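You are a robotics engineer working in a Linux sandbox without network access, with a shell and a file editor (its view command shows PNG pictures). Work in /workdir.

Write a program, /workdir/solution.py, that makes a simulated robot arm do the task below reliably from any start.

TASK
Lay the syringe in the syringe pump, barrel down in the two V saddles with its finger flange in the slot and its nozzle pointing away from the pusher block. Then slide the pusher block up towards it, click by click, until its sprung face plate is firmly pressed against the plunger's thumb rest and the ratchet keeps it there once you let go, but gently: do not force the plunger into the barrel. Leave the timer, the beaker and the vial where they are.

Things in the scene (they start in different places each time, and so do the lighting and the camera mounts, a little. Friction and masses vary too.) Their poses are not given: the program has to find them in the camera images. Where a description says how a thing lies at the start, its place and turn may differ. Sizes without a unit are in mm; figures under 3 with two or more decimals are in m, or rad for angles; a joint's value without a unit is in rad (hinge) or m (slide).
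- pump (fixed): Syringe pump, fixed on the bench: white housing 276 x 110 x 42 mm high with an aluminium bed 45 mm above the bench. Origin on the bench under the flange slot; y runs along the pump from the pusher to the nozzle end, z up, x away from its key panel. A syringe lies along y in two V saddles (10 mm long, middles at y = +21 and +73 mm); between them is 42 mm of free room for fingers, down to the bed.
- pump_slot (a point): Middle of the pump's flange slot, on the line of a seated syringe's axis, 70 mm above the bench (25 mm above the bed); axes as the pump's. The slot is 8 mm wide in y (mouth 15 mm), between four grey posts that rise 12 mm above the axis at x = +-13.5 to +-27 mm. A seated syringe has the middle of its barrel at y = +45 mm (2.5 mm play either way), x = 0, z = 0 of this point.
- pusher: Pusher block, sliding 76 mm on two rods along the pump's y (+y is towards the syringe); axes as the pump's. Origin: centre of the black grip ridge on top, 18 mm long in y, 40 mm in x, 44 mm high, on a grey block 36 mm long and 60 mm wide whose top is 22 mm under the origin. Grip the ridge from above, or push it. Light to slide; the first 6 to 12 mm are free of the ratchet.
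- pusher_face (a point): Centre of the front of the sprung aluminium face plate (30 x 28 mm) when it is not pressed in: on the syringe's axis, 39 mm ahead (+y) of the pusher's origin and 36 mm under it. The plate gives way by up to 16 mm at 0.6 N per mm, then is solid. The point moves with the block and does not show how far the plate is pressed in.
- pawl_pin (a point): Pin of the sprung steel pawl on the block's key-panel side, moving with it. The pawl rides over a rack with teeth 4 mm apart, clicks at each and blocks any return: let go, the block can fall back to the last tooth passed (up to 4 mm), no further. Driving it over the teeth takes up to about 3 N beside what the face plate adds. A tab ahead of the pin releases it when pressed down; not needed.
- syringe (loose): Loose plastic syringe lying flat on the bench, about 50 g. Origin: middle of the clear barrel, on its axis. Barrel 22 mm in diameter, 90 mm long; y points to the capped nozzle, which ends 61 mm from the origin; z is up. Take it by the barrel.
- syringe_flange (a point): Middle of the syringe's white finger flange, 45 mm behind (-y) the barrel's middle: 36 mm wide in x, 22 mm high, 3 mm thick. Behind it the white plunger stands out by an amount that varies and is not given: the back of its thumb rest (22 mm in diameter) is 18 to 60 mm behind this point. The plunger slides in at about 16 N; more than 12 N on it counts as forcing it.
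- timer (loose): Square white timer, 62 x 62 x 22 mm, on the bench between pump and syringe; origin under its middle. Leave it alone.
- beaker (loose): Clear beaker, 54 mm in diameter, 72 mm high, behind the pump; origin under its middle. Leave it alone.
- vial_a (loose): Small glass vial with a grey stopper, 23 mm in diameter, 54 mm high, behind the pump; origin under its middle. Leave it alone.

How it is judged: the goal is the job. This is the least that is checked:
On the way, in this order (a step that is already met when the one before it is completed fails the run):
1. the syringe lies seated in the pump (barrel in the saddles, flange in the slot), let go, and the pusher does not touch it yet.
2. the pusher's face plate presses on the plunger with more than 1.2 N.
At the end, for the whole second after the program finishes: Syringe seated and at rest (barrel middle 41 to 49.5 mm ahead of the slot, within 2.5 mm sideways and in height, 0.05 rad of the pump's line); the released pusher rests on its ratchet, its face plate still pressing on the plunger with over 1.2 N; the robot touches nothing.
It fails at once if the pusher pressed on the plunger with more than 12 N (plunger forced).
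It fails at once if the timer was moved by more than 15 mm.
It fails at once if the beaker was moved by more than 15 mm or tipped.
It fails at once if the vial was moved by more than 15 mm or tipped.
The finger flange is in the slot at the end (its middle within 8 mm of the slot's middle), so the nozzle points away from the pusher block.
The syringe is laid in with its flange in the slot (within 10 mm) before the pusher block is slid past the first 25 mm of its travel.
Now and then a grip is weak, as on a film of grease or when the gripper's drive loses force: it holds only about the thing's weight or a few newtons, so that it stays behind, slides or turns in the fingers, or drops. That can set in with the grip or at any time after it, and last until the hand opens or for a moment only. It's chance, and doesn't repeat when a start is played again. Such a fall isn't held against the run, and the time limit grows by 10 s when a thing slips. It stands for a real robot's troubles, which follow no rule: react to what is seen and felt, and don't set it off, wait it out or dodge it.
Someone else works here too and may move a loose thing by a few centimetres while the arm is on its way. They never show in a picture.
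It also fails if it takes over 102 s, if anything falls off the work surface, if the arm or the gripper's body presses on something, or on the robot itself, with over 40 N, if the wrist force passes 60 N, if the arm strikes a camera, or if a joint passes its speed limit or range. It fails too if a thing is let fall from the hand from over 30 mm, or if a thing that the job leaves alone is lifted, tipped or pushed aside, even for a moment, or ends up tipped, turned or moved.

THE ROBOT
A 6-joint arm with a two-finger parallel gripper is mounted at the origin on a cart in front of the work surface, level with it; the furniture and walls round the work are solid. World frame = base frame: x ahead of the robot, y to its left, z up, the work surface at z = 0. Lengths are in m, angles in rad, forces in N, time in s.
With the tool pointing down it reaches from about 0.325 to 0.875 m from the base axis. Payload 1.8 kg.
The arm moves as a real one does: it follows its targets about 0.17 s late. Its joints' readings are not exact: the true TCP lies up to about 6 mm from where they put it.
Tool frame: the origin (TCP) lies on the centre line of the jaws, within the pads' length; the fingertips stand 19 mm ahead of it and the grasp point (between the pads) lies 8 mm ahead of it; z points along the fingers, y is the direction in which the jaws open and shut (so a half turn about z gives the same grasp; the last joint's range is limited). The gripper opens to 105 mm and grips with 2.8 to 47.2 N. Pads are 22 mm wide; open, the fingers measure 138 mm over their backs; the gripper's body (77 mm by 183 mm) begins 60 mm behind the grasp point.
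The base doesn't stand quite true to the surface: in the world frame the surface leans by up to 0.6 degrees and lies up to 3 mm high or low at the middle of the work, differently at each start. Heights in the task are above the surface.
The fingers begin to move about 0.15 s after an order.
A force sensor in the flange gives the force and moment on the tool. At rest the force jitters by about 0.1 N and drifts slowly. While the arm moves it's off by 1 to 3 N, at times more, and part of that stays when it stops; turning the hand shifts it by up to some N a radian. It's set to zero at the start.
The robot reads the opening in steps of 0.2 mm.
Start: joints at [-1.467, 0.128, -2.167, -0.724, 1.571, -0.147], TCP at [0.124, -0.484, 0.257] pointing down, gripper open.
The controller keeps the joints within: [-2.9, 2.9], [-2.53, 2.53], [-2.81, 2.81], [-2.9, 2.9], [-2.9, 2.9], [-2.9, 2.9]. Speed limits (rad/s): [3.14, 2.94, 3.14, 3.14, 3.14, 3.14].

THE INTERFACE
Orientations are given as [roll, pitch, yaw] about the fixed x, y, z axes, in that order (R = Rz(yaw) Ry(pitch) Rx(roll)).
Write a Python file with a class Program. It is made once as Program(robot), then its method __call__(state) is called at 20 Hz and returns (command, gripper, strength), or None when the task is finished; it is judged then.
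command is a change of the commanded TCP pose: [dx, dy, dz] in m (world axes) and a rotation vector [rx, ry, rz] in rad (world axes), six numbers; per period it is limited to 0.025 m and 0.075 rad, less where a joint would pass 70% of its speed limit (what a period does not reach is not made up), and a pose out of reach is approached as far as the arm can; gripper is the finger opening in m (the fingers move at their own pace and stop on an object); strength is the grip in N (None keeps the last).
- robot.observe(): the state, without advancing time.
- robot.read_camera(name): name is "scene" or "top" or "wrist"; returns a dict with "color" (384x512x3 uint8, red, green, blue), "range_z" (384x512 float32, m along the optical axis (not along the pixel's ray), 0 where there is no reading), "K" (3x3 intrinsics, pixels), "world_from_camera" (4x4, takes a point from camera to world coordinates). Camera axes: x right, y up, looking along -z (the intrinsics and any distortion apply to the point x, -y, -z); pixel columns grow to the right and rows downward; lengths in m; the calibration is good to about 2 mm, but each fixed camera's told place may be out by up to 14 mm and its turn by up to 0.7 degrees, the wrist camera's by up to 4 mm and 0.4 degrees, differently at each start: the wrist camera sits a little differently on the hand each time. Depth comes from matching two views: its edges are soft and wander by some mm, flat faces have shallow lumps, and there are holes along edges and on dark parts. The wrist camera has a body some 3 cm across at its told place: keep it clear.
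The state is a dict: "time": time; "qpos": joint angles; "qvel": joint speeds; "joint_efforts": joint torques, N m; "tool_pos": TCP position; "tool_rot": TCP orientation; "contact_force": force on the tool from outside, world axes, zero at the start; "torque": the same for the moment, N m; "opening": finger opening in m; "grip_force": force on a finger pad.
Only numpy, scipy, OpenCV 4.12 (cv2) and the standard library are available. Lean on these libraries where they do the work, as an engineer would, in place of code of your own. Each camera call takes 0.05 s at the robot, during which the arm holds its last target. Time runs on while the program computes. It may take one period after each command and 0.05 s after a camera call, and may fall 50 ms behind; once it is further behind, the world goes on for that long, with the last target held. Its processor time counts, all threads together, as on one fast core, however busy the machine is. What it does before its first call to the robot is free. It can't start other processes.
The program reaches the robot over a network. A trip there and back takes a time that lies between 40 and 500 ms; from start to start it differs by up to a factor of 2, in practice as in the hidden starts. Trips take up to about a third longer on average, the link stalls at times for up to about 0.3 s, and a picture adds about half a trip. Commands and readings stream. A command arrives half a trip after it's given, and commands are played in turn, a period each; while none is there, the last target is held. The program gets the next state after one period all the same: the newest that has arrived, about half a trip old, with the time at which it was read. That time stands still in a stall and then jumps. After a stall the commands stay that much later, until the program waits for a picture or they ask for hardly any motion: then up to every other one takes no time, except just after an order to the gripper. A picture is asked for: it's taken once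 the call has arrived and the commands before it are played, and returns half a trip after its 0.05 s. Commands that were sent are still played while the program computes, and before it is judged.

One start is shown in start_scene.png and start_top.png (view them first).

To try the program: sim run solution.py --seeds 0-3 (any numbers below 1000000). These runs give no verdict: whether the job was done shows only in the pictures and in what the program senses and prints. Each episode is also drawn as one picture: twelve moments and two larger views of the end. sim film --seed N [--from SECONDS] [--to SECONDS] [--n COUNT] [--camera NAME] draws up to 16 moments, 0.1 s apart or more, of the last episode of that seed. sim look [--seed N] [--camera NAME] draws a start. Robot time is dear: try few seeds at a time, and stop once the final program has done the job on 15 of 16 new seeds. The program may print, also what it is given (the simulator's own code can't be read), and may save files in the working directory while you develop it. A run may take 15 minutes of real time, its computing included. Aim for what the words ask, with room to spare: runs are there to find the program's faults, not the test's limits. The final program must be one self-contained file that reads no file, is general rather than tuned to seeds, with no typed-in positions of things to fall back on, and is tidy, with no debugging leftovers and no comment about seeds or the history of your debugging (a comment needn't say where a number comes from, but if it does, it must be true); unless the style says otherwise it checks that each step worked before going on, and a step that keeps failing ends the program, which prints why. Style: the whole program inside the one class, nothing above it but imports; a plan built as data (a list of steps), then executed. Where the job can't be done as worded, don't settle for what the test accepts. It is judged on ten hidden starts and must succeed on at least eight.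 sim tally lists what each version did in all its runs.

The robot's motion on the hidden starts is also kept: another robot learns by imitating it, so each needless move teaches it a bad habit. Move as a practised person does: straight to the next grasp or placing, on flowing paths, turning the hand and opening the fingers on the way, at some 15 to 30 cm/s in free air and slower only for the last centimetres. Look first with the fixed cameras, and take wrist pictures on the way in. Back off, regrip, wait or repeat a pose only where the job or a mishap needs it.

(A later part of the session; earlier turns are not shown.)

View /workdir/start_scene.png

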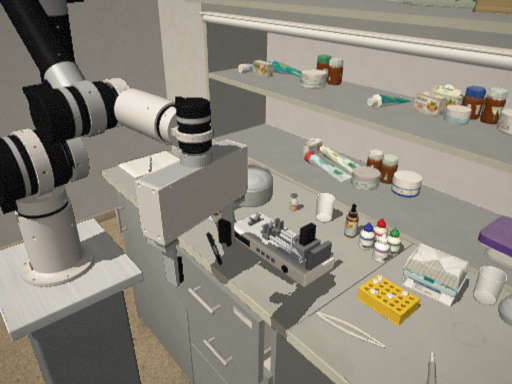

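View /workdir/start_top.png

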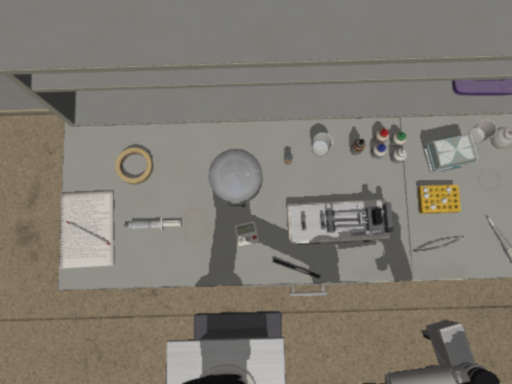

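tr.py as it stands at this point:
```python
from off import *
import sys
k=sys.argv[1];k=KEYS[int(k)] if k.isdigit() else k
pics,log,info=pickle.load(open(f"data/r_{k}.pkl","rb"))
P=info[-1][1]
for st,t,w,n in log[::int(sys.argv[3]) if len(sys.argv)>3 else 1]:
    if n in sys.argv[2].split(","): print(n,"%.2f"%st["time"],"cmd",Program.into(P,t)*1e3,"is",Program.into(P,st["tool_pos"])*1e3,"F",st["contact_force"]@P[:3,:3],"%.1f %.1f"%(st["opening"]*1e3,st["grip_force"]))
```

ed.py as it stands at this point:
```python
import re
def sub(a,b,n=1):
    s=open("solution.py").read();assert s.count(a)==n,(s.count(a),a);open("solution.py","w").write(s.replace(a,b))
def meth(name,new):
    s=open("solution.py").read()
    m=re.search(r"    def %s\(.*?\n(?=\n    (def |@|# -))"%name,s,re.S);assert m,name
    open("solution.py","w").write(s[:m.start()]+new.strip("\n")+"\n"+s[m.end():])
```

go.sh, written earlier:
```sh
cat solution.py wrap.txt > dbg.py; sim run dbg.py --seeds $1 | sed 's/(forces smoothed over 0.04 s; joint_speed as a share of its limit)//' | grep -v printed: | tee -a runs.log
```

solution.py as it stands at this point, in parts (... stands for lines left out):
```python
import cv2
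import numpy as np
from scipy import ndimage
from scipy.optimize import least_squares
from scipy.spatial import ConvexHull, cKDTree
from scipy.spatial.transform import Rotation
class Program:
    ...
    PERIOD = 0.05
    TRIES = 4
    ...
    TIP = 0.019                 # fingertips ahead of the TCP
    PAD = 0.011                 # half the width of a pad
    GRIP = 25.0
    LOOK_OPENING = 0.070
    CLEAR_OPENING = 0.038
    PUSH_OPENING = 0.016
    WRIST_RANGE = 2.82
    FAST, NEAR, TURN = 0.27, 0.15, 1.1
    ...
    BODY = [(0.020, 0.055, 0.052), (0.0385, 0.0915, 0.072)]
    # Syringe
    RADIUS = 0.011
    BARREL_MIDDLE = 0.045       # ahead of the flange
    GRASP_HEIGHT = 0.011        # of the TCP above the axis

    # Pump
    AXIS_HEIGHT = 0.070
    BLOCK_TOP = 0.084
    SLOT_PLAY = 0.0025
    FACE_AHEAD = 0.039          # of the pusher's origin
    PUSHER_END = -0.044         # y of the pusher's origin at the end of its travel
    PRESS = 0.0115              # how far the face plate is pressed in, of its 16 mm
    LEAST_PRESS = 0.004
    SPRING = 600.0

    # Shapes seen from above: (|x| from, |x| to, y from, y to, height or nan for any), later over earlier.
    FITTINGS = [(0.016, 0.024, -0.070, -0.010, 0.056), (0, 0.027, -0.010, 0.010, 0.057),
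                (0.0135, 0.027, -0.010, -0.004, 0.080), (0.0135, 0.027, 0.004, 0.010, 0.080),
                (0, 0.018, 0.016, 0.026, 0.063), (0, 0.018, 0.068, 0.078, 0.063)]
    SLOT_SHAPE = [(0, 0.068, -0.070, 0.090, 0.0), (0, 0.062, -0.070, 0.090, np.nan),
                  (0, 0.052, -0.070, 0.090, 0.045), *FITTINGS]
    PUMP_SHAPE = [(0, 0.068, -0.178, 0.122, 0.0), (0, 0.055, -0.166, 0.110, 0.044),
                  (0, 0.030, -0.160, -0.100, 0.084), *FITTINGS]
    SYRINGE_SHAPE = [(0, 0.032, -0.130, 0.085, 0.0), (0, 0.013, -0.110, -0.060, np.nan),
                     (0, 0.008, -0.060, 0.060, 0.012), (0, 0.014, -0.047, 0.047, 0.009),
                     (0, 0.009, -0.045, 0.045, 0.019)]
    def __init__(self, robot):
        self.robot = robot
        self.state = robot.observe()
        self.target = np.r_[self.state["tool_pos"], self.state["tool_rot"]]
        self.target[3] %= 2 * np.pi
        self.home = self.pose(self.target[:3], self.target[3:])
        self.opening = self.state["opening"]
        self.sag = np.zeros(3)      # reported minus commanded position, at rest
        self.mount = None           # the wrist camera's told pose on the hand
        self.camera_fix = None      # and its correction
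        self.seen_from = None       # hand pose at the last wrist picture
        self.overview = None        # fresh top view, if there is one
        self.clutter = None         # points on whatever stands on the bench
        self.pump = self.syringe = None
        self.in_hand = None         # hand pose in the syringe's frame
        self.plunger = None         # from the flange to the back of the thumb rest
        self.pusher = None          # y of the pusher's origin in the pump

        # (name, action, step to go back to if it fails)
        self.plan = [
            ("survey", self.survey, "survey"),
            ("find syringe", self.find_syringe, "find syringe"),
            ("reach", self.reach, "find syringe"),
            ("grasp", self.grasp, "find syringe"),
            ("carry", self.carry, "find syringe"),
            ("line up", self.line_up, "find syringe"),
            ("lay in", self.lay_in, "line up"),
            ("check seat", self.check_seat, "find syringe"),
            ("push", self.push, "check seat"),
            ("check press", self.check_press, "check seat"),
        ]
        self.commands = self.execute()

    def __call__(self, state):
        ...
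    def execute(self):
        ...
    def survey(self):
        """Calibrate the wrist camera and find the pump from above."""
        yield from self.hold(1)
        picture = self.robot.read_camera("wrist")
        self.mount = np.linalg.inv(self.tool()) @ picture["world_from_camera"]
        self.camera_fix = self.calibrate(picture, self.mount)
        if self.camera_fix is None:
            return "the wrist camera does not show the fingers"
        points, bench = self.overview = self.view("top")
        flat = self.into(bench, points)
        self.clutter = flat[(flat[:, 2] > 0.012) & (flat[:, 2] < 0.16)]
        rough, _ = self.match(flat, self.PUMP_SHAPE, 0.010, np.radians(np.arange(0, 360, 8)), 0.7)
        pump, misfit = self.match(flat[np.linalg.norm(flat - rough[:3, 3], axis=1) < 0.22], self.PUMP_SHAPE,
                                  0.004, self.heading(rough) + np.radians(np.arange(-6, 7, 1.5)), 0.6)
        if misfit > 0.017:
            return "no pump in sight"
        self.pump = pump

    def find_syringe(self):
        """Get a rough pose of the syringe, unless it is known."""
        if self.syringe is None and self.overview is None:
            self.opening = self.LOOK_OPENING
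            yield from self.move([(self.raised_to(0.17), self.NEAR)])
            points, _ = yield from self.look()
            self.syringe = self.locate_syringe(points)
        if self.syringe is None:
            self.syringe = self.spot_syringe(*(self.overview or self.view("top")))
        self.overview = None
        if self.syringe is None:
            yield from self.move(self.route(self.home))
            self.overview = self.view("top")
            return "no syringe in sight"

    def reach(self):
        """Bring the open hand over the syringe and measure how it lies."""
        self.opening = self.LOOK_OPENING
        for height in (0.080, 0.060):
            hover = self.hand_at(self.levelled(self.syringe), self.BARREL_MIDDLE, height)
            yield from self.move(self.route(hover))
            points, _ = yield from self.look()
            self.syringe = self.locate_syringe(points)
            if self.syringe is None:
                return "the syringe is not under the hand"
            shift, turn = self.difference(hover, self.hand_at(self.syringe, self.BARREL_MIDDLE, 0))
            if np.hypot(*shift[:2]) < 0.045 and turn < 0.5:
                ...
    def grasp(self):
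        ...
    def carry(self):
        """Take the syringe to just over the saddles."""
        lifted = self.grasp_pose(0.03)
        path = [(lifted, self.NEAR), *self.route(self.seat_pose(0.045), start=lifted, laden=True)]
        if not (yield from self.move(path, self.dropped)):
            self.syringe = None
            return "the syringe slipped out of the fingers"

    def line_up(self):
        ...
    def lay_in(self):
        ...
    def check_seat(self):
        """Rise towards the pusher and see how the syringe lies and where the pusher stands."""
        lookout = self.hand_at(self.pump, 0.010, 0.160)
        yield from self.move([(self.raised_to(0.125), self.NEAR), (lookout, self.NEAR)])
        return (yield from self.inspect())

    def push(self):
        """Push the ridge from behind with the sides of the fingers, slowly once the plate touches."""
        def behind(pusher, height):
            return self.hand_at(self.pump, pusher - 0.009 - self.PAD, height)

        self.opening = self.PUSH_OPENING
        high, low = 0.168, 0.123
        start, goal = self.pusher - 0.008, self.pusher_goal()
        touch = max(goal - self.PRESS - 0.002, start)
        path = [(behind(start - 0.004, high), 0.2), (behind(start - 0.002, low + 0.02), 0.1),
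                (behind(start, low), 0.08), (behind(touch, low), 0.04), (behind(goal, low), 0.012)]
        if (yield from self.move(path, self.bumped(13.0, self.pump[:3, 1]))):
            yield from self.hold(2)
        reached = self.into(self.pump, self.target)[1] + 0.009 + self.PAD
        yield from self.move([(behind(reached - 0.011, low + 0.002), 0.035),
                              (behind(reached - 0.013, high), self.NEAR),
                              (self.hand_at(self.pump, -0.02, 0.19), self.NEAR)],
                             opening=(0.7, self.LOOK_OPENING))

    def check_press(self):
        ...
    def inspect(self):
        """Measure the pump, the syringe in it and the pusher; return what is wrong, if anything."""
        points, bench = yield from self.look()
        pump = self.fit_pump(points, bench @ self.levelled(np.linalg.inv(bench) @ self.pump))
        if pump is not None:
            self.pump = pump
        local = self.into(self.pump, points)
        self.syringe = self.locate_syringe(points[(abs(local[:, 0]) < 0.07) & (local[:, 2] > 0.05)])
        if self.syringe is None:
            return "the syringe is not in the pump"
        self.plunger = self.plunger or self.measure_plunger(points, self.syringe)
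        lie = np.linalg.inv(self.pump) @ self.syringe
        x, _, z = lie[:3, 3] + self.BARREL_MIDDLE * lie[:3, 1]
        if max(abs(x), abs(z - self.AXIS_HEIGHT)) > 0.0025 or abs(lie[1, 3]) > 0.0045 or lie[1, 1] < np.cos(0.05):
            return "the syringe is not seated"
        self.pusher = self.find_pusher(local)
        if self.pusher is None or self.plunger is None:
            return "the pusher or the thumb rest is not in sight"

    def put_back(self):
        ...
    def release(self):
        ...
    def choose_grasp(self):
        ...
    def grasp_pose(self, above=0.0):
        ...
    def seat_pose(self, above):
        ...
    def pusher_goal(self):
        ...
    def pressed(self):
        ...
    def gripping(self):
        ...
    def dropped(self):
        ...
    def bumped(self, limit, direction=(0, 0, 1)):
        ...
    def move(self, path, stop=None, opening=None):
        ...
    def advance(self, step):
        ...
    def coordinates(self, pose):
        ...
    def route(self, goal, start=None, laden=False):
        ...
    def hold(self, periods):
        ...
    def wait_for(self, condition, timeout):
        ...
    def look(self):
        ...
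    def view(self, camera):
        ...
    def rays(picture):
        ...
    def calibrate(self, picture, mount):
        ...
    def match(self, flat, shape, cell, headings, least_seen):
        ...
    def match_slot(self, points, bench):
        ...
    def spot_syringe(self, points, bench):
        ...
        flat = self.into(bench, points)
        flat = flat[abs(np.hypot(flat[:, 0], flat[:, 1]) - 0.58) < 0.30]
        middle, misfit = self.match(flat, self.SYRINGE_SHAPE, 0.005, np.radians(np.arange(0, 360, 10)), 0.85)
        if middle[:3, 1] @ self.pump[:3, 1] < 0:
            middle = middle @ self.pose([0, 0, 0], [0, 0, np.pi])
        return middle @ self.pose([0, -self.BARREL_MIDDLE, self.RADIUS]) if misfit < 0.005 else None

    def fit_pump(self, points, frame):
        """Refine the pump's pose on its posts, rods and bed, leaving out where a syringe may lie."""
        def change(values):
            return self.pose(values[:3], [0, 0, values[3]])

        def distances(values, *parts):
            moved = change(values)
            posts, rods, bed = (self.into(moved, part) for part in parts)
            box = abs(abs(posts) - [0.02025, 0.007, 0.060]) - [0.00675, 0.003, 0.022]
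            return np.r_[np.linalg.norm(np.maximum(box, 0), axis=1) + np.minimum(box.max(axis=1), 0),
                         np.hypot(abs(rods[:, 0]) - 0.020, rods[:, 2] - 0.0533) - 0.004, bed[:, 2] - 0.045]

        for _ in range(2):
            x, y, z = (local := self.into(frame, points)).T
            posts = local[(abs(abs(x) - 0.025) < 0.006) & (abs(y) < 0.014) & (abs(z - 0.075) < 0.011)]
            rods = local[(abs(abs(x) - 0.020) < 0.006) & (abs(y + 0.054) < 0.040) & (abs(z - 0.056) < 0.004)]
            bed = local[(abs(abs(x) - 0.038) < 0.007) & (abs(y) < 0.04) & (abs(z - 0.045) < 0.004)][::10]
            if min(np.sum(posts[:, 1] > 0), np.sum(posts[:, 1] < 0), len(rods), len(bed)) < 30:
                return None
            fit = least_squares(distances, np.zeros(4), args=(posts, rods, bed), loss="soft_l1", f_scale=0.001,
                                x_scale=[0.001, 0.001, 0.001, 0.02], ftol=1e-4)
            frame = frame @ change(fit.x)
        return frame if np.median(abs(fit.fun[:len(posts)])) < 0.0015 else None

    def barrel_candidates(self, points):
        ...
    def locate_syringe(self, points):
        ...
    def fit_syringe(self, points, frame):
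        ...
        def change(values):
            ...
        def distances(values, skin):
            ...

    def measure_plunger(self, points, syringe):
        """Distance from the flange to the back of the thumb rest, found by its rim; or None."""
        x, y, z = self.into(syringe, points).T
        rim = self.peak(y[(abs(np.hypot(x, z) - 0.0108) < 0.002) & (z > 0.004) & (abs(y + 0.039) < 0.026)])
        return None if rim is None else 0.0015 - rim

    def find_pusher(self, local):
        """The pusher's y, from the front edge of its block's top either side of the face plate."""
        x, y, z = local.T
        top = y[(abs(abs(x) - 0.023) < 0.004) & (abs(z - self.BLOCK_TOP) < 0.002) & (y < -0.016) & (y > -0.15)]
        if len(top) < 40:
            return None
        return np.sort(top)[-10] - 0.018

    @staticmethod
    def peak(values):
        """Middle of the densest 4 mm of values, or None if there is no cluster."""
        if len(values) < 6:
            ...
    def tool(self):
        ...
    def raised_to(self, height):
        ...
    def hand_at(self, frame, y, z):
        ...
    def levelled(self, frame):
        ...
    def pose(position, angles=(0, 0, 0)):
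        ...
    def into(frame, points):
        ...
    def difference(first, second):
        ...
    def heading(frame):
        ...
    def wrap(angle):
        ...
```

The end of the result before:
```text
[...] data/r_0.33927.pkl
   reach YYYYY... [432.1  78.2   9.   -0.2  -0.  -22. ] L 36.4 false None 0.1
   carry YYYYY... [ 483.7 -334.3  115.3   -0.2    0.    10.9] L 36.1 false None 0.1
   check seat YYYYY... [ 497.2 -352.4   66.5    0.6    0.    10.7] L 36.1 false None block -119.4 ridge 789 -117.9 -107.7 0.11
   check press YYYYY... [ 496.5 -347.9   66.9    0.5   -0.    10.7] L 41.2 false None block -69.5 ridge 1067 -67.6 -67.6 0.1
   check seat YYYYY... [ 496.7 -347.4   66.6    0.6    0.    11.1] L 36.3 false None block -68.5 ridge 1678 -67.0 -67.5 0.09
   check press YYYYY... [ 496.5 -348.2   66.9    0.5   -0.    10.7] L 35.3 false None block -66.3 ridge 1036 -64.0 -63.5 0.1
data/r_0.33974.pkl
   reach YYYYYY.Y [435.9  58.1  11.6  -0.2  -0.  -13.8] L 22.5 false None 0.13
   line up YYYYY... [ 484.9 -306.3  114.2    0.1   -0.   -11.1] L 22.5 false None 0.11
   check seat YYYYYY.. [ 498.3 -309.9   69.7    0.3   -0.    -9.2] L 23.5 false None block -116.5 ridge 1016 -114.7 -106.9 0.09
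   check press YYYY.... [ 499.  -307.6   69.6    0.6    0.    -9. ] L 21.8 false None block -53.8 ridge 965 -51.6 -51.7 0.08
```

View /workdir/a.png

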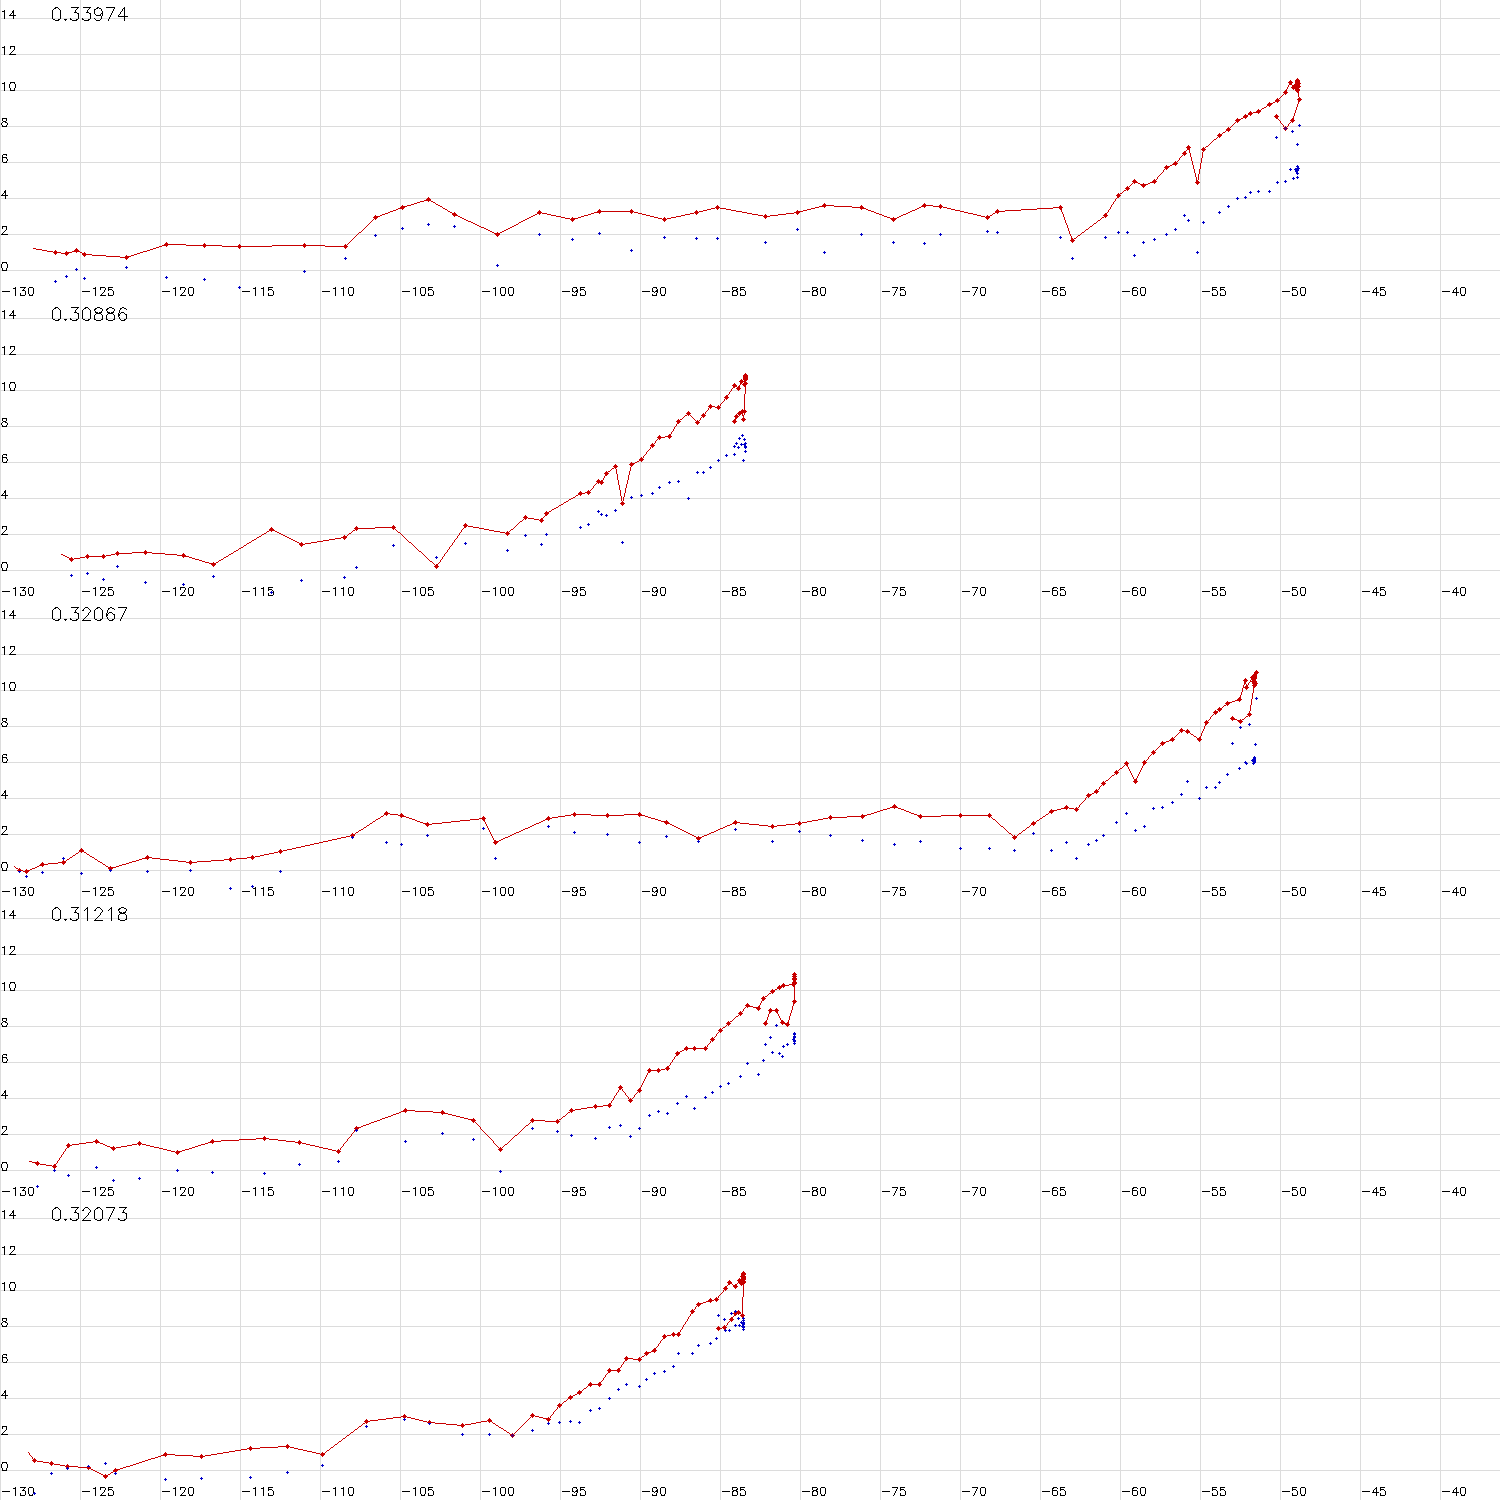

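```bash
cd /workdir; python3 tr.py 7 push | tail -42; cat > e1.py <<'E'
from ed import *
meth("find_pusher",'''
    def find_pusher(self, local):
        """The pusher's y, from the front edge of its ridge's top."""
        x, y, z = local.T
        top = y[(abs(x) < 0.016) & (abs(z - self.RIDGE_TOP) < 0.002) & (abs(y + 0.085) < 0.055)]
        return np.sort(top)[-8] - 0.0085 if len(top) > 40 else None
''')
sub("    BLOCK_TOP = 0.084\n","    RIDGE_TOP = 0.128\n")
sub("LEAST_PRESS = 0.004","LEAST_PRESS = 0.005")
sub("lookout = self.hand_at(self.pump, 0.010, 0.160)","lookout = self.hand_at(self.pump, 0.0, 0.162)")
meth("find_syringe",'''
    def find_syringe(self):
        """Unless its pose is known, look for the syringe: where it was lost, then from above."""
        overview, self.overview = self.overview, None
        if self.syringe is None and overview is None:
            self.opening = self.LOOK_OPENING
            lookout = self.tool()
            lookout[2, 3] = 0.175
            yield from self.move(self.route(lookout))
            points, _ = yield from self.look()
            self.syringe = self.locate_syringe(points)
            if self.syringe is None:
                self.syringe = self.spot_syringe(*self.view("top"))
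        elif self.syringe is None:
            self.syringe = self.spot_syringe(*overview)
            if self.syringe is None:
                self.syringe = self.spot_change(*overview)
        if self.syringe is None:
            yield from self.move(self.route(self.home))
            self.overview = self.view("top")
            return "no syringe in sight"
''')
sub('''    def fit_pump(''','''    def spot_change(self, points, bench):
        """Where most has appeared in a top view since the survey: a syringe that fell on or against something."""
        flat = self.standing(self.into(bench, points))
        new = flat[cKDTree(self.clutter).query(flat)[0] > 0.008]
        crowds = cKDTree(new).query_ball_point(new, 0.04) if len(new) else [[]]
        crowd = max(crowds, key=len)
        if len(crowd) < 30:
            return None
        middle = self.pose(new[crowd].mean(axis=0), [0, 0, self.heading(self.pump)])
        return middle @ self.pose([0, -self.BARREL_MIDDLE, 0])

    @staticmethod
    def standing(flat):
        return flat[(flat[:, 2] > 0.012) & (flat[:, 2] < 0.15) & (np.hypot(flat[:, 0], flat[:, 1]) > 0.25)]

    def fit_pump(''')
sub("self.clutter = flat[(flat[:, 2] > 0.012) & (flat[:, 2] < 0.16)]","self.clutter = self.standing(flat)")
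sub('''        if not (yield from self.move(path, self.dropped)):
            self.syringe = None
''','''        if not (yield from self.move(path, self.dropped)):
            if np.linalg.norm(self.difference(lifted, self.tool())[0]) < 0.03:
                return "the syringe stayed behind"
            self.syringe = None
''')
E
python3 e1.py; sh go.sh 6
```

```text
push 17.56 cmd [  0.6 -72.9 121.8] is [  0.6 -79.  122.9] F [ 0.9 -5.6 -2.4] 16.1 2.4
push 17.61 cmd [  0.6 -72.3 121.8] is [  0.6 -78.5 122.9] F [ 2.1 -6.6 -2.6] 16.1 2.8
push 17.66 cmd [  0.6 -71.8 121.8] is [  0.6 -77.9 122.9] F [ 2.7 -7.2 -3.6] 16.1 3.0
push 17.71 cmd [  0.6 -71.2 121.8] is [  0.6 -77.4 122.9] F [ 2.9 -7.7 -3.6] 16.1 3.2
push 17.77 cmd [  0.6 -70.7 121.8] is [  0.6 -76.7 122.9] F [ 2.9 -7.9 -3.9] 16.1 3.4
push 17.82 cmd [  0.6 -70.4 121.8] is [  0.6 -76.2 122.9] F [ 3.  -8.4 -4.3] 16.1 3.6
push 17.85 cmd [  0.6 -70.1 121.8] is [  0.6 -75.8 122.9] F [ 2.9 -8.4 -5. ] 16.1 3.7
push 17.92 cmd [  0.6 -70.  121.8] is [  0.6 -75.1 122.9] F [ 3.  -7.9 -4.1] 16.1 3.8
push 17.96 cmd [  0.6 -69.9 121.8] is [  0.6 -74.6 122.9] F [ 3.5 -8.9 -4.7] 16.1 3.9
push 18.01 cmd [  0.6 -69.9 121.8] is [  0.6 -74.1 122.9] F [ 3.6 -9.4 -4.7] 16.1 4.1
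push 18.03 cmd [  0.6 -69.9 121.8] is [  0.6 -73.8 122.9] F [ 3.7 -9.5 -5. ] 16.1 4.2
push 18.08 cmd [  0.6 -69.9 121.8] is [  0.6 -73.3 122.9] F [ 3.6 -9.9 -5.4] 16.1 4.4
push 18.17 cmd [  0.6 -69.9 121.8] is [  0.6 -72.5 123. ] F [  4.  -10.2  -5.8] 16.1 4.6
push 18.22 cmd [  0.6 -70.  121.8] is [  0.6 -72.2 122.9] F [  4.2 -11.2  -6.1] 16.1 4.8
push 18.23 cmd [  0.6 -70.1 121.8] is [  0.6 -72.1 123. ] F [  4.  -10.8  -6.1] 16.1 4.8
push 18.31 cmd [  0.6 -70.5 121.9] is [  0.6 -71.7 122.9] F [  4.7 -11.4  -6.2] 16.1 4.9
push 18.35 cmd [  0.6 -71.2 122. ] is [  0.6 -71.7 122.9] F [  4.3 -11.1  -6.3] 16.1 4.9
push 18.39 cmd [  0.6 -72.2 122.2] is [  0.6 -71.6 123. ] F [  4.2 -11.3  -6. ] 16.1 4.9
push 18.47 cmd [  0.5 -73.5 122.5] is [  0.6 -71.6 122.9] F [  4.4 -11.3  -6.2] 16.1 4.9
push 18.48 cmd [  0.5 -75.1 123. ] is [  0.6 -71.6 122.9] F [  4.4 -11.5  -6.2] 16.1 4.9
push 18.52 cmd [  0.5 -76.6 124. ] is [  0.6 -71.6 123. ] F [  4.4 -11.1  -6.4] 16.1 4.9
push 18.62 cmd [  0.5 -78.  126. ] is [  0.6 -71.6 122.9] F [  4.6 -11.3  -6.2] 16.1 4.9
push 18.62 cmd [  0.5 -79.2 129.2] is [  0.6 -71.6 122.9] F [  4.6 -11.3  -6.2] 16.1 4.9
push 18.67 cmd [  0.5 -80.1 133.9] is [  0.6 -71.6 123. ] F [  4.6 -11.5  -6.2] 16.1 4.9
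push 18.74 cmd [  0.5 -80.7 139.9] is [  0.6 -71.6 122.9] F [  4.2 -11.   -6.3] 16.1 4.9
push 18.80 cmd [  0.5 -80.8 146.6] is [  0.6 -71.6 122.9] F [  4.6 -10.9  -6.3] 16.1 4.9
push 18.86 cmd [  0.5 -80.2 153.3] is [  0.6 -71.6 123. ] F [  4.4 -11.4  -6.1] 16.1 5.0
push 18.89 cmd [  0.5 -78.5 159.4] is [  0.6 -71.6 123. ] F [  4.8 -11.1  -6.2] 16.1 5.0
push 18.94 cmd [  0.5 -75.4 164.6] is [  0.6 -71.6 123.1] F [  4.1 -11.   -7.1] 16.1 4.8
push 19.00 cmd [  0.5 -70.9 168.8] is [  0.4 -71.5 123.8] F [  1.8 -11.6  -9.7] 16.1 5.0
push 19.07 cmd [  0.6 -65.2 172.1] is [  0.1 -71.9 126.5] F [ 1.1 -9.3 -8.2] 16.1 4.1
push 19.12 cmd [  0.6 -58.6 174.9] is [  0.  -72.5 130.4] F [ 1.2 -8.9 -8.1] 16.1 3.9
push 19.16 cmd [  0.6 -51.6 177.5] is [  0.1 -73.  134.7] F [ 0.9 -9.1 -7.2] 16.1 3.8
push 19.21 cmd [  0.6 -44.6 179.9] is [  0.3 -73.3 140.7] F [ 0.4 -8.6 -7.5] 16.1 3.7
push 19.26 cmd [  0.6 -37.8 182.3] is [  0.4 -73.2 147.1] F [ 0.  -7.6 -4.5] 16.1 2.8
push 19.30 cmd [  0.6 -31.8 184.4] is [  0.6 -72.6 152.5] F [ 0.7 -2.1 -0.2] 17.3 0.0
push 19.37 cmd [  0.6 -26.8 186.1] is [ -0.2 -71.5 160.4] F [-0.2 -1.4 -0.7] 26.3 0.0
push 19.42 cmd [  0.6 -23.1 187.4] is [ -0.  -69.8 166.3] F [-0.4 -2.  -0.6] 35.2 0.0
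push 19.47 cmd [  0.6 -20.9 188.2] is [  1.4 -67.1 172.3] F [-0.2 -1.8 -0.1] 44.4 0.0
push 19.48 cmd [  0.6 -19.7 188.6] is [  2.  -65.8 174.3] F [-0.1 -2.2  0.1] 47.6 0.0
push 19.52 cmd [  0.6 -19.3 188.8] is [  2.8 -61.6 177.9] F [-0.2 -1.3 -0.2] 55.5 0.0
push 19.59 cmd [  0.6 -19.2 188.8] is [  2.6 -52.6 181.3] F [ 0.6 -1.3  0.1] 65.9 0.0
seed 6: ran (1.3 s)
  peaks : {'wrist_N': 0.01, 'joint_speed': 0.0}
1 run
```

```bash
cd /workdir; cat > e1.py <<'E'
from ed import *
sub('''[(behind(reached - 0.011, low + 0.002), 0.035),
                              (behind(reached - 0.013, high), self.NEAR),''','''[(behind(reached - 0.016, low), 0.035),
                              (behind(reached - 0.020, high), 0.12),''')
sub("opening=(0.7,","opening=(0.9,")
s=open("wrap.txt").read().replace("                s.dump()\n    def","                s.dump()\n        return c\n    def");open("wrap.txt","w").write(s)
E
python3 e1.py; sh go.sh 6; sh go.sh 10-14
```

```text
seed 6: ran (21.24 s, 1.27 s of it while the program computed)
  peaks : {'wrist_N': 12.73, 'joint_speed': 0.26}
    4.8 reach dF 2.7 [451.1 171.6  11.3   0.3   0.   -9.7]
    6.7 grasp dF 1.5 (0.021507000000000002, 25.0)
    9.2 carry dF 2.4 
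    9.6 line up dF 1.3 inhand [-0.1  0.1 -1.4  0.   0.2 -0.4] L 30.5 pump [ 495.7 -303.1   -2.5]
    11.8 lay in dF 1.4 
    13.2 check seat dF 1.4 lie [ 0.  -0.4 70.   0.  -0.6 -0.1] pusher -117.9 goal -55.5 pressed -48.0
    19.4 push dF 12.8 
    19.8 check press dF 1.0 lie [ 0.2  1.6 69.8 -0.  -0.5 -0. ] pusher -60.4 goal -55.5 pressed 7.5
    Done: the face plate presses with about 4.5 N
    KEY 0.32292
seed 6 drawn, picture: /workdir/pics/film_30_6.png
1 run
seed 10: ran (20.91 s, 0.94 s of it while the program computed)
  peaks : {'wrist_N': 13.52, 'joint_speed': 0.23}
    4.8 reach dF 2.3 [404.9 127.3  11.7   0.4  -0.   13.5]
    6.7 grasp dF 1.5 (0.021507000000000002, 25.0)
    8.8 carry dF 3.5 
    9.3 line up dF 1.5 inhand [ 0.1  0.4 -1.4  0.3  0.1 -0.2] L 41.0 pump [ 500.  -256.8   -7.6]
    11.5 lay in dF 1.0 
    13.2 check seat dF 1.6 lie [ 0.2 -0.7 69.9 -0.1 -0.5 -0.2] pusher -112.9 goal -66.0 pressed -32.2
    19.0 push dF 13.8 
    19.4 check press dF 1.3 lie [-0.4  1.5 69.7  0.  -0.5 -0.2] pusher -69.0 goal -66.0 pressed 9.6
    Done: the face plate presses with about 5.7 N
    KEY 0.33143
seed 11: ran (20.99 s, 0.8 s of it while the program computed)
  peaks : {'wrist_N': 10.58, 'joint_speed': 0.32}
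    4.6 reach dF 2.8 [493.2 122.5   3.9  -0.1  -0.  -42.2]
    6.5 grasp dF 1.1 (0.021507000000000002, 25.0)
    8.9 carry dF 3.4 
    9.2 line up dF 1.7 inhand [ 0.1 -0.9 -1.1  0.2 -0.   0.5] L 19.8 pump [ 414.  -310.1  -10.6]
    11.4 lay in dF 2.1 
    12.9 check seat dF 1.2 lie [ 0.2 -1.5 69.9  0.1 -0.4  0.3] pusher -115.4 goal -44.8 pressed -55.1
    19.2 push dF 11.0 
    19.6 check press dF 1.0 lie [ 0.1  1.8 70.   0.1 -0.4  0.2] pusher -48.7 goal -44.8 pressed 8.2
    Done: the face plate presses with about 4.9 N
    KEY 0.29978
seed 12: ran (21.54 s, 0.89 s of it while the program computed)
  peaks : {'wrist_N': 12.28, 'joint_speed': 0.3}
    4.9 reach dF 2.6 [505.6  93.6   7.8   0.   -0.  -30.2]
    6.9 grasp dF 1.4 (0.021507000000000002, 25.0)
    9.3 carry dF 2.3 
    9.8 line up dF 1.3 inhand [ 0.3  0.  -1.9  0.2  4.2  0.3] L 21.6 pump [ 421.4 -332.2   -7. ]
    11.9 lay in dF 1.3 
    13.5 check seat dF 1.6 lie [ 0.3 -0.2 69.9  0.2  0.3 -0.1] pusher -113.6 goal -46.6 pressed -52.7
    19.6 push dF 13.1 
    20.1 check press dF 0.6 lie [ 0.1  2.  69.8  0.1  0.3 -0. ] pusher -52.7 goal -46.6 pressed 5.9
    Done: the face plate presses with about 3.5 N
    KEY 0.29970
seed 13: ran (21.56 s, 0.98 s of it while the program computed)
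  peaks : {'wrist_N': 11.32, 'joint_speed': 0.32}; upsets: ['syringe was moved 32 mm at 3.7 s']
    5.0 reach dF 3.8 [393.2 173.2  10.1  -0.4  -0.  -34.6]
    7.1 grasp dF 1.9 (0.021507000000000002, 22.5)
    9.4 carry dF 2.5 
    9.8 line up dF 2.2 inhand [-0.2  1.3 -0.9  0.4  0.1  0. ] L 21.1 pump [ 536.3 -265.6   -5.1]
    12.0 lay in dF 1.5 
    13.5 check seat dF 1.8 lie [ 0.3 -0.2 69.8  0.2 -0.8  0.4] pusher -112.9 goal -46.1 pressed -52.6
    19.7 push dF 12.4 
    20.1 check press dF 1.2 lie [ 0.5  2.  69.7  0.3 -0.8  0. ] pusher -52.0 goal -46.1 pressed 6.1
    Done: the face plate presses with about 3.7 N
    KEY 0.34034
seed 14: ran (20.6 s, 0.86 s of it while the program computed)
  peaks : {'wrist_N': 12.33, 'joint_speed': 0.28}
    4.5 reach dF 2.1 [505.   69.4   6.5  -0.1   0.  -11.8]
    6.4 grasp dF 1.9 (0.021507000000000002, 25.0)
    8.5 carry dF 2.8 
    8.9 line up dF 2.1 inhand [ 0.1  0.1 -1.1  0.2 -0.1  0. ] L 39.4 pump [ 468.7 -246.1    8.6]
    11.2 lay in dF 1.4 
    12.7 check seat dF 1.7 lie [-0.  -0.4 70.1 -0.1  0.2  0.3] pusher -115.7 goal -64.4 pressed -36.9
    18.7 push dF 12.6 
    19.1 check press dF 1.0 lie [-0.1  1.7 70.   0.1  0.2  0.8] pusher -68.9 goal -64.4 pressed 7.8
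    Done: the face plate presses with about 4.7 N
    KEY 0.30078
seed 10 drawn, picture: /workdir/pics/film_35_10.png
seed 11 drawn, picture: /workdir/pics/film_35_11.png
seed 12 drawn, picture: /workdir/pics/film_35_12.png
seed 13 drawn, picture: /workdir/pics/film_35_13.png
seed 14 drawn, picture: /workdir/pics/film_35_14.png
5 run
```

```bash
cd /workdir; python3 tr.py 10 push 2| tail -16; cat > inj.sh <<'E'
# seeds step count
(cat solution.py wrap.txt; cat <<EOF

W=Program
class Program(W):
    n=0;k=0
    def __call__(s,st):
        c=super().__call__(st)
        if s.robot.step=="$2": s.n+=1
        if c and s.n>=$3 and s.k<${4:-3}:
            s.k+=1;return c[0],.027,c[2]
        return c
EOF
) > inj.py; sim run inj.py --seeds $1 | sed 's/(forces smoothed over 0.04 s; joint_speed as a share of its limit)//' | grep -v printed:
E
sh inj.sh 6 carry 1 11; sh inj.sh 7 carry 20
```

```text
push 17.38 cmd [  0.  -89.3 121.6] is [ -0.  -87.4 122.6] F [ 3.6 -9.1 -7.1] 16.1 4.6
push 17.49 cmd [  0.1 -92.6 121.6] is [  0.  -87.3 122.6] F [ 4.2 -9.6 -7.9] 16.1 4.8
push 17.59 cmd [  0.1 -96.  121.8] is [  0.  -87.3 122.6] F [ 3.9 -9.7 -7.6] 16.1 4.8
push 17.66 cmd [  0.1 -99.1 123.9] is [  0.  -87.3 122.6] F [ 4.  -9.4 -7.6] 16.1 4.8
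push 17.80 cmd [   0.1 -101.3  130.3] is [  0.  -87.3 122.6] F [ 4.7 -9.2 -7.7] 16.1 4.8
push 17.89 cmd [   0.1 -102.7  140.6] is [  0.1 -87.4 122.6] F [ 1.8 -8.  -9.4] 16.1 4.1
push 18.00 cmd [   0.1 -103.2  152.2] is [  0.6 -89.4 123.7] F [ 0.3  1.1 -0. ] 16.1 0.0
push 18.10 cmd [   0.1 -100.3  162. ] is [  1.  -92.6 124.9] F [-0.   0.7 -0.7] 16.1 0.0
push 18.19 cmd [  0.  -91.6 168.9] is [  0.4 -96.4 129.5] F [ 0.3  0.1 -0.7] 16.1 0.0
push 18.28 cmd [ -0.  -78.5 173.3] is [  0.4 -99.9 139.3] F [0.3 0.3 0.1] 16.1 0.0
push 18.38 cmd [ -0.1 -64.  177.1] is [   0.8 -101.9  152.2] F [-0.1  0.7  0.2] 16.1 0.0
push 18.50 cmd [ -0.2 -49.5 180.9] is [  -0.1 -101.3  163.5] F [ 0.1 -0.2 -1.1] 30.8 0.0
push 18.60 cmd [ -0.2 -35.7 184.4] is [  0.8 -98.  172.7] F [ 0.2 -0.2 -0.5] 49.2 0.0
push 18.68 cmd [ -0.3 -25.4 187.1] is [  1.3 -88.  177. ] F [ 0.5  0.  -1. ] 64.3 0.0
push 18.80 cmd [ -0.3 -20.6 188.3] is [  0.6 -68.7 179.6] F [ 0.   0.2 -1.7] 69.5 0.0
push 18.89 cmd [ -0.3 -19.6 188.5] is [  0.5 -53.8 182.2] F [-0.1  0.7 -0. ] 69.9 0.0
seed 6: ran (26.7 s, 1.09 s of it while the program computed)
  peaks : {'wrist_N': 12.15, 'joint_speed': 0.26}
    4.7 reach dF 2.5 [451.  171.3  11.3   0.3   0.   -9.7]
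    6.5 grasp dF 2.3 (0.021507000000000002, 25.0)
    7.6 carry dF 1.8 
    KEY 0.32292
    'carry' failed: the syringe slipped out of the fingers; going back to 'find syringe'
    10.4 reach dF 1.6 [451.5 171.8  11.2   0.3   0.  -10. ]
    KEY 0.32292
    12.2 grasp dF 1.3 (0.021507000000000002, 25.0)
    14.6 carry dF 1.9 
    15.2 line up dF 0.9 inhand [ 0.1 -1.  -0.1  0.1  0.2 -0.1] L 30.6 pump [ 495.6 -303.1   -2.5]
    17.2 lay in dF 1.9 
    18.7 check seat dF 1.6 lie [ 0.1 -0.5 70.   0.  -0.5  0.1] pusher -117.9 goal -55.6 pressed -47.8
    24.9 push dF 13.0 
    25.2 check press dF 0.8 lie [ 0.2  2.1 69.7  0.2 -0.5 -0.1] pusher -60.5 goal -55.6 pressed 6.9
    Done: the face plate presses with about 4.2 N
    KEY 0.32292
seed 6 drawn, picture: /workdir/pics/film_36_6.png
1 run
seed 7: ran (27.43 s, 1.02 s of it while the program computed)
  peaks : {'wrist_N': 12.5, 'joint_speed': 0.24}
    4.9 reach dF 2.8 [441.7 174.3  11.2   0.8   0.    4.4]
    6.7 grasp dF 2.3 (0.021507000000000002, 24.9)
    8.5 carry dF 2.3 
    KEY 0.32067
    'carry' failed: the syringe slipped out of the fingers; going back to 'find syringe'
    11.1 reach dF 2.1 [450.2   8.2  25.5  -9.2   0.1   3.8]
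    KEY 0.32067
    13.2 grasp dF 2.0 (0.021507000000000002, 25.0)
    15.0 carry dF 2.4 
    15.5 line up dF 1.1 inhand [-0.2 -1.7 -0.6 -0.   0.2 -0.1] L 25.7 pump [ 439.2 -279.2   -5.9]
    17.7 lay in dF 1.5 
    19.3 check seat dF 1.6 lie [ 0.2 -1.3 70.1  0.1 -0.1 -0.2] pusher -116.1 goal -50.7 pressed -50.1
    25.5 push dF 12.9 
    26.0 check press dF 1.1 lie [ 0.1  2.2 69.9  0.2 -0.1 -0.1] pusher -56.6 goal -50.7 pressed 5.9
    Done: the face plate presses with about 3.5 N
    KEY 0.32067
seed 7 drawn, picture: /workdir/pics/film_37_7.png
1 run
```

```bash
cd /workdir; sh inj.sh 8 carry 35; sh inj.sh 10 "lay in" 1;  sh inj.sh 14 carry 17; sh inj.sh 11 carry 38
```

```text
seed 8: ran (27.1 s, 1.03 s of it while the program computed)
  peaks : {'wrist_N': 12.54, 'joint_speed': 0.63}; upsets: ['syringe was moved 16 mm at 4.1 s']
    4.9 reach dF 2.6 [446.  167.4   7.8   0.1  -0.   -2.5]
    6.9 grasp dF 2.3 (0.021507000000000002, 25.0)
    9.2 carry dF 2.3 
    KEY 0.31218
    'carry' failed: the syringe slipped out of the fingers; going back to 'find syringe'
    11.9 reach dF 1.9 [ 506.6 -189.    44.6  -24.1   -0.     7.4]
    KEY 0.31218
    13.9 grasp dF 2.3 (0.021507000000000002, 25.0)
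    15.4 carry dF 2.6 
    15.8 line up dF 2.0 inhand [-0.2  0.7 -3.6  0.3  7.9  0. ] L 54.5 pump [ 521.  -308.2    6.7]
    18.1 lay in dF 3.2 
    19.6 check seat dF 1.4 lie [ 0.   0.  70.   0.  -0.6 -0.1] pusher -115.9 goal -79.5 pressed -22.4
    25.2 push dF 13.2 
    25.6 check press dF 0.9 lie [ 0.5  2.  69.8  0.  -0.6  0.1] pusher -84.1 goal -79.5 pressed 7.4
    Done: the face plate presses with about 4.4 N
    KEY 0.31218
seed 8 drawn, picture: /workdir/pics/film_38_8.png
1 run
seed 10: ran (52.21 s, 2.62 s of it while the program computed)
  peaks : {'wrist_N': 13.82, 'joint_speed': 0.23}
    4.7 reach dF 2.3 [404.9 127.5  11.7   0.4  -0.   13.4]
    6.7 grasp dF 1.4 (0.021507000000000002, 25.0)
    8.8 carry dF 4.2 
    9.4 line up dF 1.5 inhand [ 0.1  0.3 -1.4  0.3  0.1 -0.2] L 41.1 pump [ 500.  -256.8   -7.6]
    10.9 lay in dF 1.3 
    KEY 0.33143
    'lay in' failed: the syringe caught on something or slipped; going back to 'line up'
    11.4 line up dF 0.7 inhand [ 0.1  0.3 -1.4  0.3  0.1 -0.2] L 41.1 pump [ 500.  -256.8   -7.6]
    KEY 0.33143
    'line up' failed: the syringe slipped out of the fingers; going back to 'find syringe'
    13.9 reach dF 1.8 [ 503.7 -255.1   72.6   -3.5    0.    -5.6]
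    KEY 0.33143
    15.9 grasp dF 14.3 (0.021507000000000002, 25.0)
    16.5 carry dF 13.5 
    17.1 line up dF 1.2 inhand [-0.2 -2.6 -0.3  0.3 -0.8 -0.5] L 40.1 pump [ 500.  -256.9   -7.7]
    19.2 lay in dF 7.1 
    20.7 check seat dF 1.8 lie [ 2.  -0.8 75.  -3.8 -0.5  0.9]
    KEY 0.33143
    'check seat' failed: the syringe is not seated; going back to 'find syringe'
    22.1 reach dF 1.4 [ 502.8 -257.8   72.6   -3.5   -0.    -6.1]
    KEY 0.33143
    24.0 grasp dF 15.1 (0.021507000000000002, 25.0)
    24.7 carry dF 14.8 
    25.1 line up dF 0.6 inhand [ 0.2 -0.8 -0.4  0.4 -0.8 -0. ] L 40.0 pump [ 500.1 -256.7   -7.7]
    27.2 lay in dF 8.4 
    28.8 check seat dF 1.7 lie [ 2.  -0.8 75.  -3.7 -0.5  1.3]
    KEY 0.33143
    'check seat' failed: the syringe is not seated; going back to 'find syringe'
    30.1 reach dF 1.4 [ 503.1 -257.    72.6   -3.3    0.    -5.9]
    KEY 0.33143
    32.1 grasp dF 13.8 (0.021507000000000002, 25.0)
    32.8 carry dF 14.4 
    33.3 line up dF 1.5 inhand [ 0.1 -1.2 -0.4  0.3 -0.8 -0.2] L 40.3 pump [ 500.  -256.8   -7.5]
    35.4 lay in dF 7.6 
    37.0 check seat dF 1.4 lie [ 1.8 -1.1 75.1 -3.8 -0.5  1.1]
    KEY 0.33143
    'check seat' failed: the syringe is not seated; going back to 'find syringe'
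    38.3 reach dF 2.2 [ 502.9 -256.2   72.5   -3.4   -0.1   -6.1]
    KEY 0.33143
    40.2 grasp dF 12.2 (0.021507000000000002, 25.0)
    40.9 carry dF 12.7 
    41.4 line up dF 2.9 inhand [ 0.  0.  0.  0.  0. -0.] L 40.3 pump [ 500.  -256.7   -7.7]
    KEY 0.33143
    'line up' failed: the syringe slipped out of the fingers; going back to 'find syringe'
    43.8 reach dF 1.0 [ 499.7 -253.8   72.3   -3.3   -0.    -8.8]
    KEY 0.33143
    45.8 grasp dF 3.5 (0.021507000000000002, 25.0)
    46.4 carry dF 4.4 
    46.9 line up dF 9.9 inhand [ 0.4 -1.8 -0.1  0.2 -0.8  0.2] L 41.5 pump [ 499.9 -256.8   -7.6]
    49.1 lay in dF 7.4 
    50.6 check seat dF 1.4 lie [ 0.9 -1.5 75.1 -3.8 -0.5  0.4]
    KEY 0.33143
    Giving up, 'check seat' keeps failing: the syringe is not seated
    KEY 0.33143
seed 10 drawn, picture: /workdir/pics/film_39_10.png
1 run
seed 14: ran (45.0 s, 2.24 s of it while the program computed)
  peaks : {'wrist_N': 15.71, 'joint_speed': 0.34}
    4.5 reach dF 2.0 [505.   69.5   6.5  -0.1   0.  -11.7]
    6.4 grasp dF 2.0 (0.021507000000000002, 25.0)
    8.0 carry dF 2.0 
    KEY 0.30078
    'carry' failed: the syringe slipped out of the fingers; going back to 'find syringe'
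    10.9 reach dF 2.0 [507.    2.9  13.9  -4.7  -0.1 -14.9]
    KEY 0.30078
    12.7 grasp dF 1.7 (0.021507000000000002, 25.0)
    14.6 carry dF 6.6 
    15.0 line up dF 1.4 inhand [ 0.5 -0.2 -2.   0.3  8.1  0.6] L 39.9 pump [ 468.9 -246.1    8.4]
    17.4 lay in dF 16.9 
    19.0 check seat dF 1.8 lie [ 1.6 -3.2 75.3 -3.8  0.2  1.2]
    KEY 0.30078
    'check seat' failed: the syringe is not seated; going back to 'find syringe'
    20.2 reach dF 2.1 [ 469.9 -245.3   71.1   -3.5   -0.     9.6]
    KEY 0.30078
    22.2 grasp dF 2.2 (0.021507000000000002, 25.0)
    22.9 carry dF 5.6 
    23.3 line up dF 1.5 inhand [ 0.3 -2.6  0.5  0.2  0.   0.3] L 39.4 pump [ 468.9 -246.     8.4]
    25.5 lay in dF 14.0 
    27.1 check seat dF 1.6 lie [ 1.1 -1.6 75.1 -3.7  0.2  0.9]
    KEY 0.30078
    'check seat' failed: the syringe is not seated; going back to 'find syringe'
    28.4 reach dF 1.9 [ 469.4 -243.8   71.2   -3.6    0.1    9.3]
    KEY 0.30078
    30.5 grasp dF 3.4 (0.021507000000000002, 25.0)
    31.2 carry dF 6.1 
    31.7 line up dF 2.8 inhand [ 0.2 -3.6  0.4  0.1 -0.   0.2] L 39.0 pump [ 468.9 -246.1    8.5]
    33.9 lay in dF 10.8 
    35.5 check seat dF 1.4 lie [ 1.3 -1.7 75.3 -3.8  0.2  1.1]
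    KEY 0.30078
    'check seat' failed: the syringe is not seated; going back to 'find syringe'
    36.7 reach dF 1.9 [ 469.4 -243.1   71.2   -3.7   -0.     9.5]
    KEY 0.30078
    38.6 grasp dF 1.8 (0.021507000000000002, 25.0)
    39.3 carry dF 8.0 
    39.8 line up dF 0.9 inhand [ 0.2 -4.   0.3  0.2 -0.   0.1] L 39.1 pump [ 468.9 -246.2    8.4]
    41.9 lay in dF 13.5 
    43.5 check seat dF 1.5 lie [ 1.6 -1.6 75.3 -3.7  0.2  1.4]
    KEY 0.30078
    Giving up, 'check seat' keeps failing: the syringe is not seated
    KEY 0.30078
seed 14 drawn, picture: /workdir/pics/film_40_14.png
1 run
seed 11: ran (57.36 s, 3.13 s of it while the program computed)
  peaks : {'wrist_N': 15.68, 'joint_speed': 0.39}
    4.6 reach dF 3.2 [493.1 122.6   3.9  -0.    0.  -42.1]
    6.5 grasp dF 1.9 (0.021507000000000002, 24.9)
    8.9 carry dF 3.1 
    9.3 line up dF 1.6 inhand [ 0.  0.  0.  0.  0. -0.] L 0.0 pump [ 399.2 -313.7  -11. ]
    KEY 0.29978
    'line up' failed: the syringe slipped out of the fingers; going back to 'find syringe'
    12.8 find syringe dF 2.6 
    KEY 0.29978
    'find syringe' failed: no syringe in sight; going back to 'find syringe'
    15.5 reach dF 2.7 None
    KEY 0.29978
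    'reach' failed: the syringe is not under the hand; going back to 'find syringe'
    19.3 find syringe dF 2.2 
    KEY 0.29978
    'find syringe' failed: no syringe in sight; going back to 'find syringe'
    22.4 reach dF 2.5 [ 422.4 -186.3   42.5  -24.3    0.4  -24.5]
    KEY 0.29978
    24.5 grasp dF 3.9 (0.021507000000000002, 25.0)
    25.9 carry dF 3.1 
    26.2 line up dF 0.4 inhand [-0.5  0.5 -3.  -0.   7.8 -0. ] L 19.2 pump [ 413.8 -310.2  -10.6]
    28.4 lay in dF 17.7 
    29.9 check seat dF 2.4 lie [ 2.8  0.3 76.8 -5.  -0.3  1.9]
    KEY 0.29978
    'check seat' failed: the syringe is not seated; going back to 'find syringe'
    31.1 reach dF 1.6 [ 416.5 -310.9   70.6   -4.7   -0.    -8.8]
    KEY 0.29978
    32.9 grasp dF 1.7 (0.021507000000000002, 25.0)
    33.6 carry dF 4.5 
    34.0 line up dF 0.7 inhand [-0.7 -1.3  0.2  0.3 -0.5 -0.3] L 19.1 pump [ 413.6 -310.6  -10.4]
    36.2 lay in dF 7.7 
    37.7 check seat dF 1.5 lie [ 0.2 -1.5 70.1 -0.  -0.4  0.2] pusher -115.3 goal -44.1 pressed -55.7
    44.1 push dF 11.6 
    44.4 check press dF 0.6 lie [  0.6 -21.2  70.1  -0.1  -0.3   0.2] pusher -115.3 goal -44.1 pressed -36.0
    KEY 0.29978
    'check press' failed: the syringe is not seated; going back to 'check seat'
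    45.6 check seat dF 1.5 lie [ 0.3  1.8 70.  -0.  -0.4  0.2] pusher -48.0 goal -44.1 pressed 8.4
    49.8 push dF 12.4 
    50.2 check press dF 1.3 lie [  0.3 -21.3  70.1  -0.1  -0.3  -0. ] pusher -48.0 goal -44.1 pressed 31.4
    KEY 0.29978
    'check press' failed: the syringe is not seated; going back to 'check seat'
    51.3 check seat dF 1.8 lie [-0.   1.9 70.   0.1 -0.3 -0. ] pusher -48.0 goal -44.1 pressed 8.2
    55.5 push dF 11.8 
    55.9 check press dF 0.5 lie [ 0.5  1.4 70.1 -0.  -0.3  0.1] pusher -48.8 goal -44.1 pressed 7.9
    Done: the face plate presses with about 4.7 N
    KEY 0.29978
seed 11 drawn, picture: /workdir/pics/film_41_11.png
1 run
```

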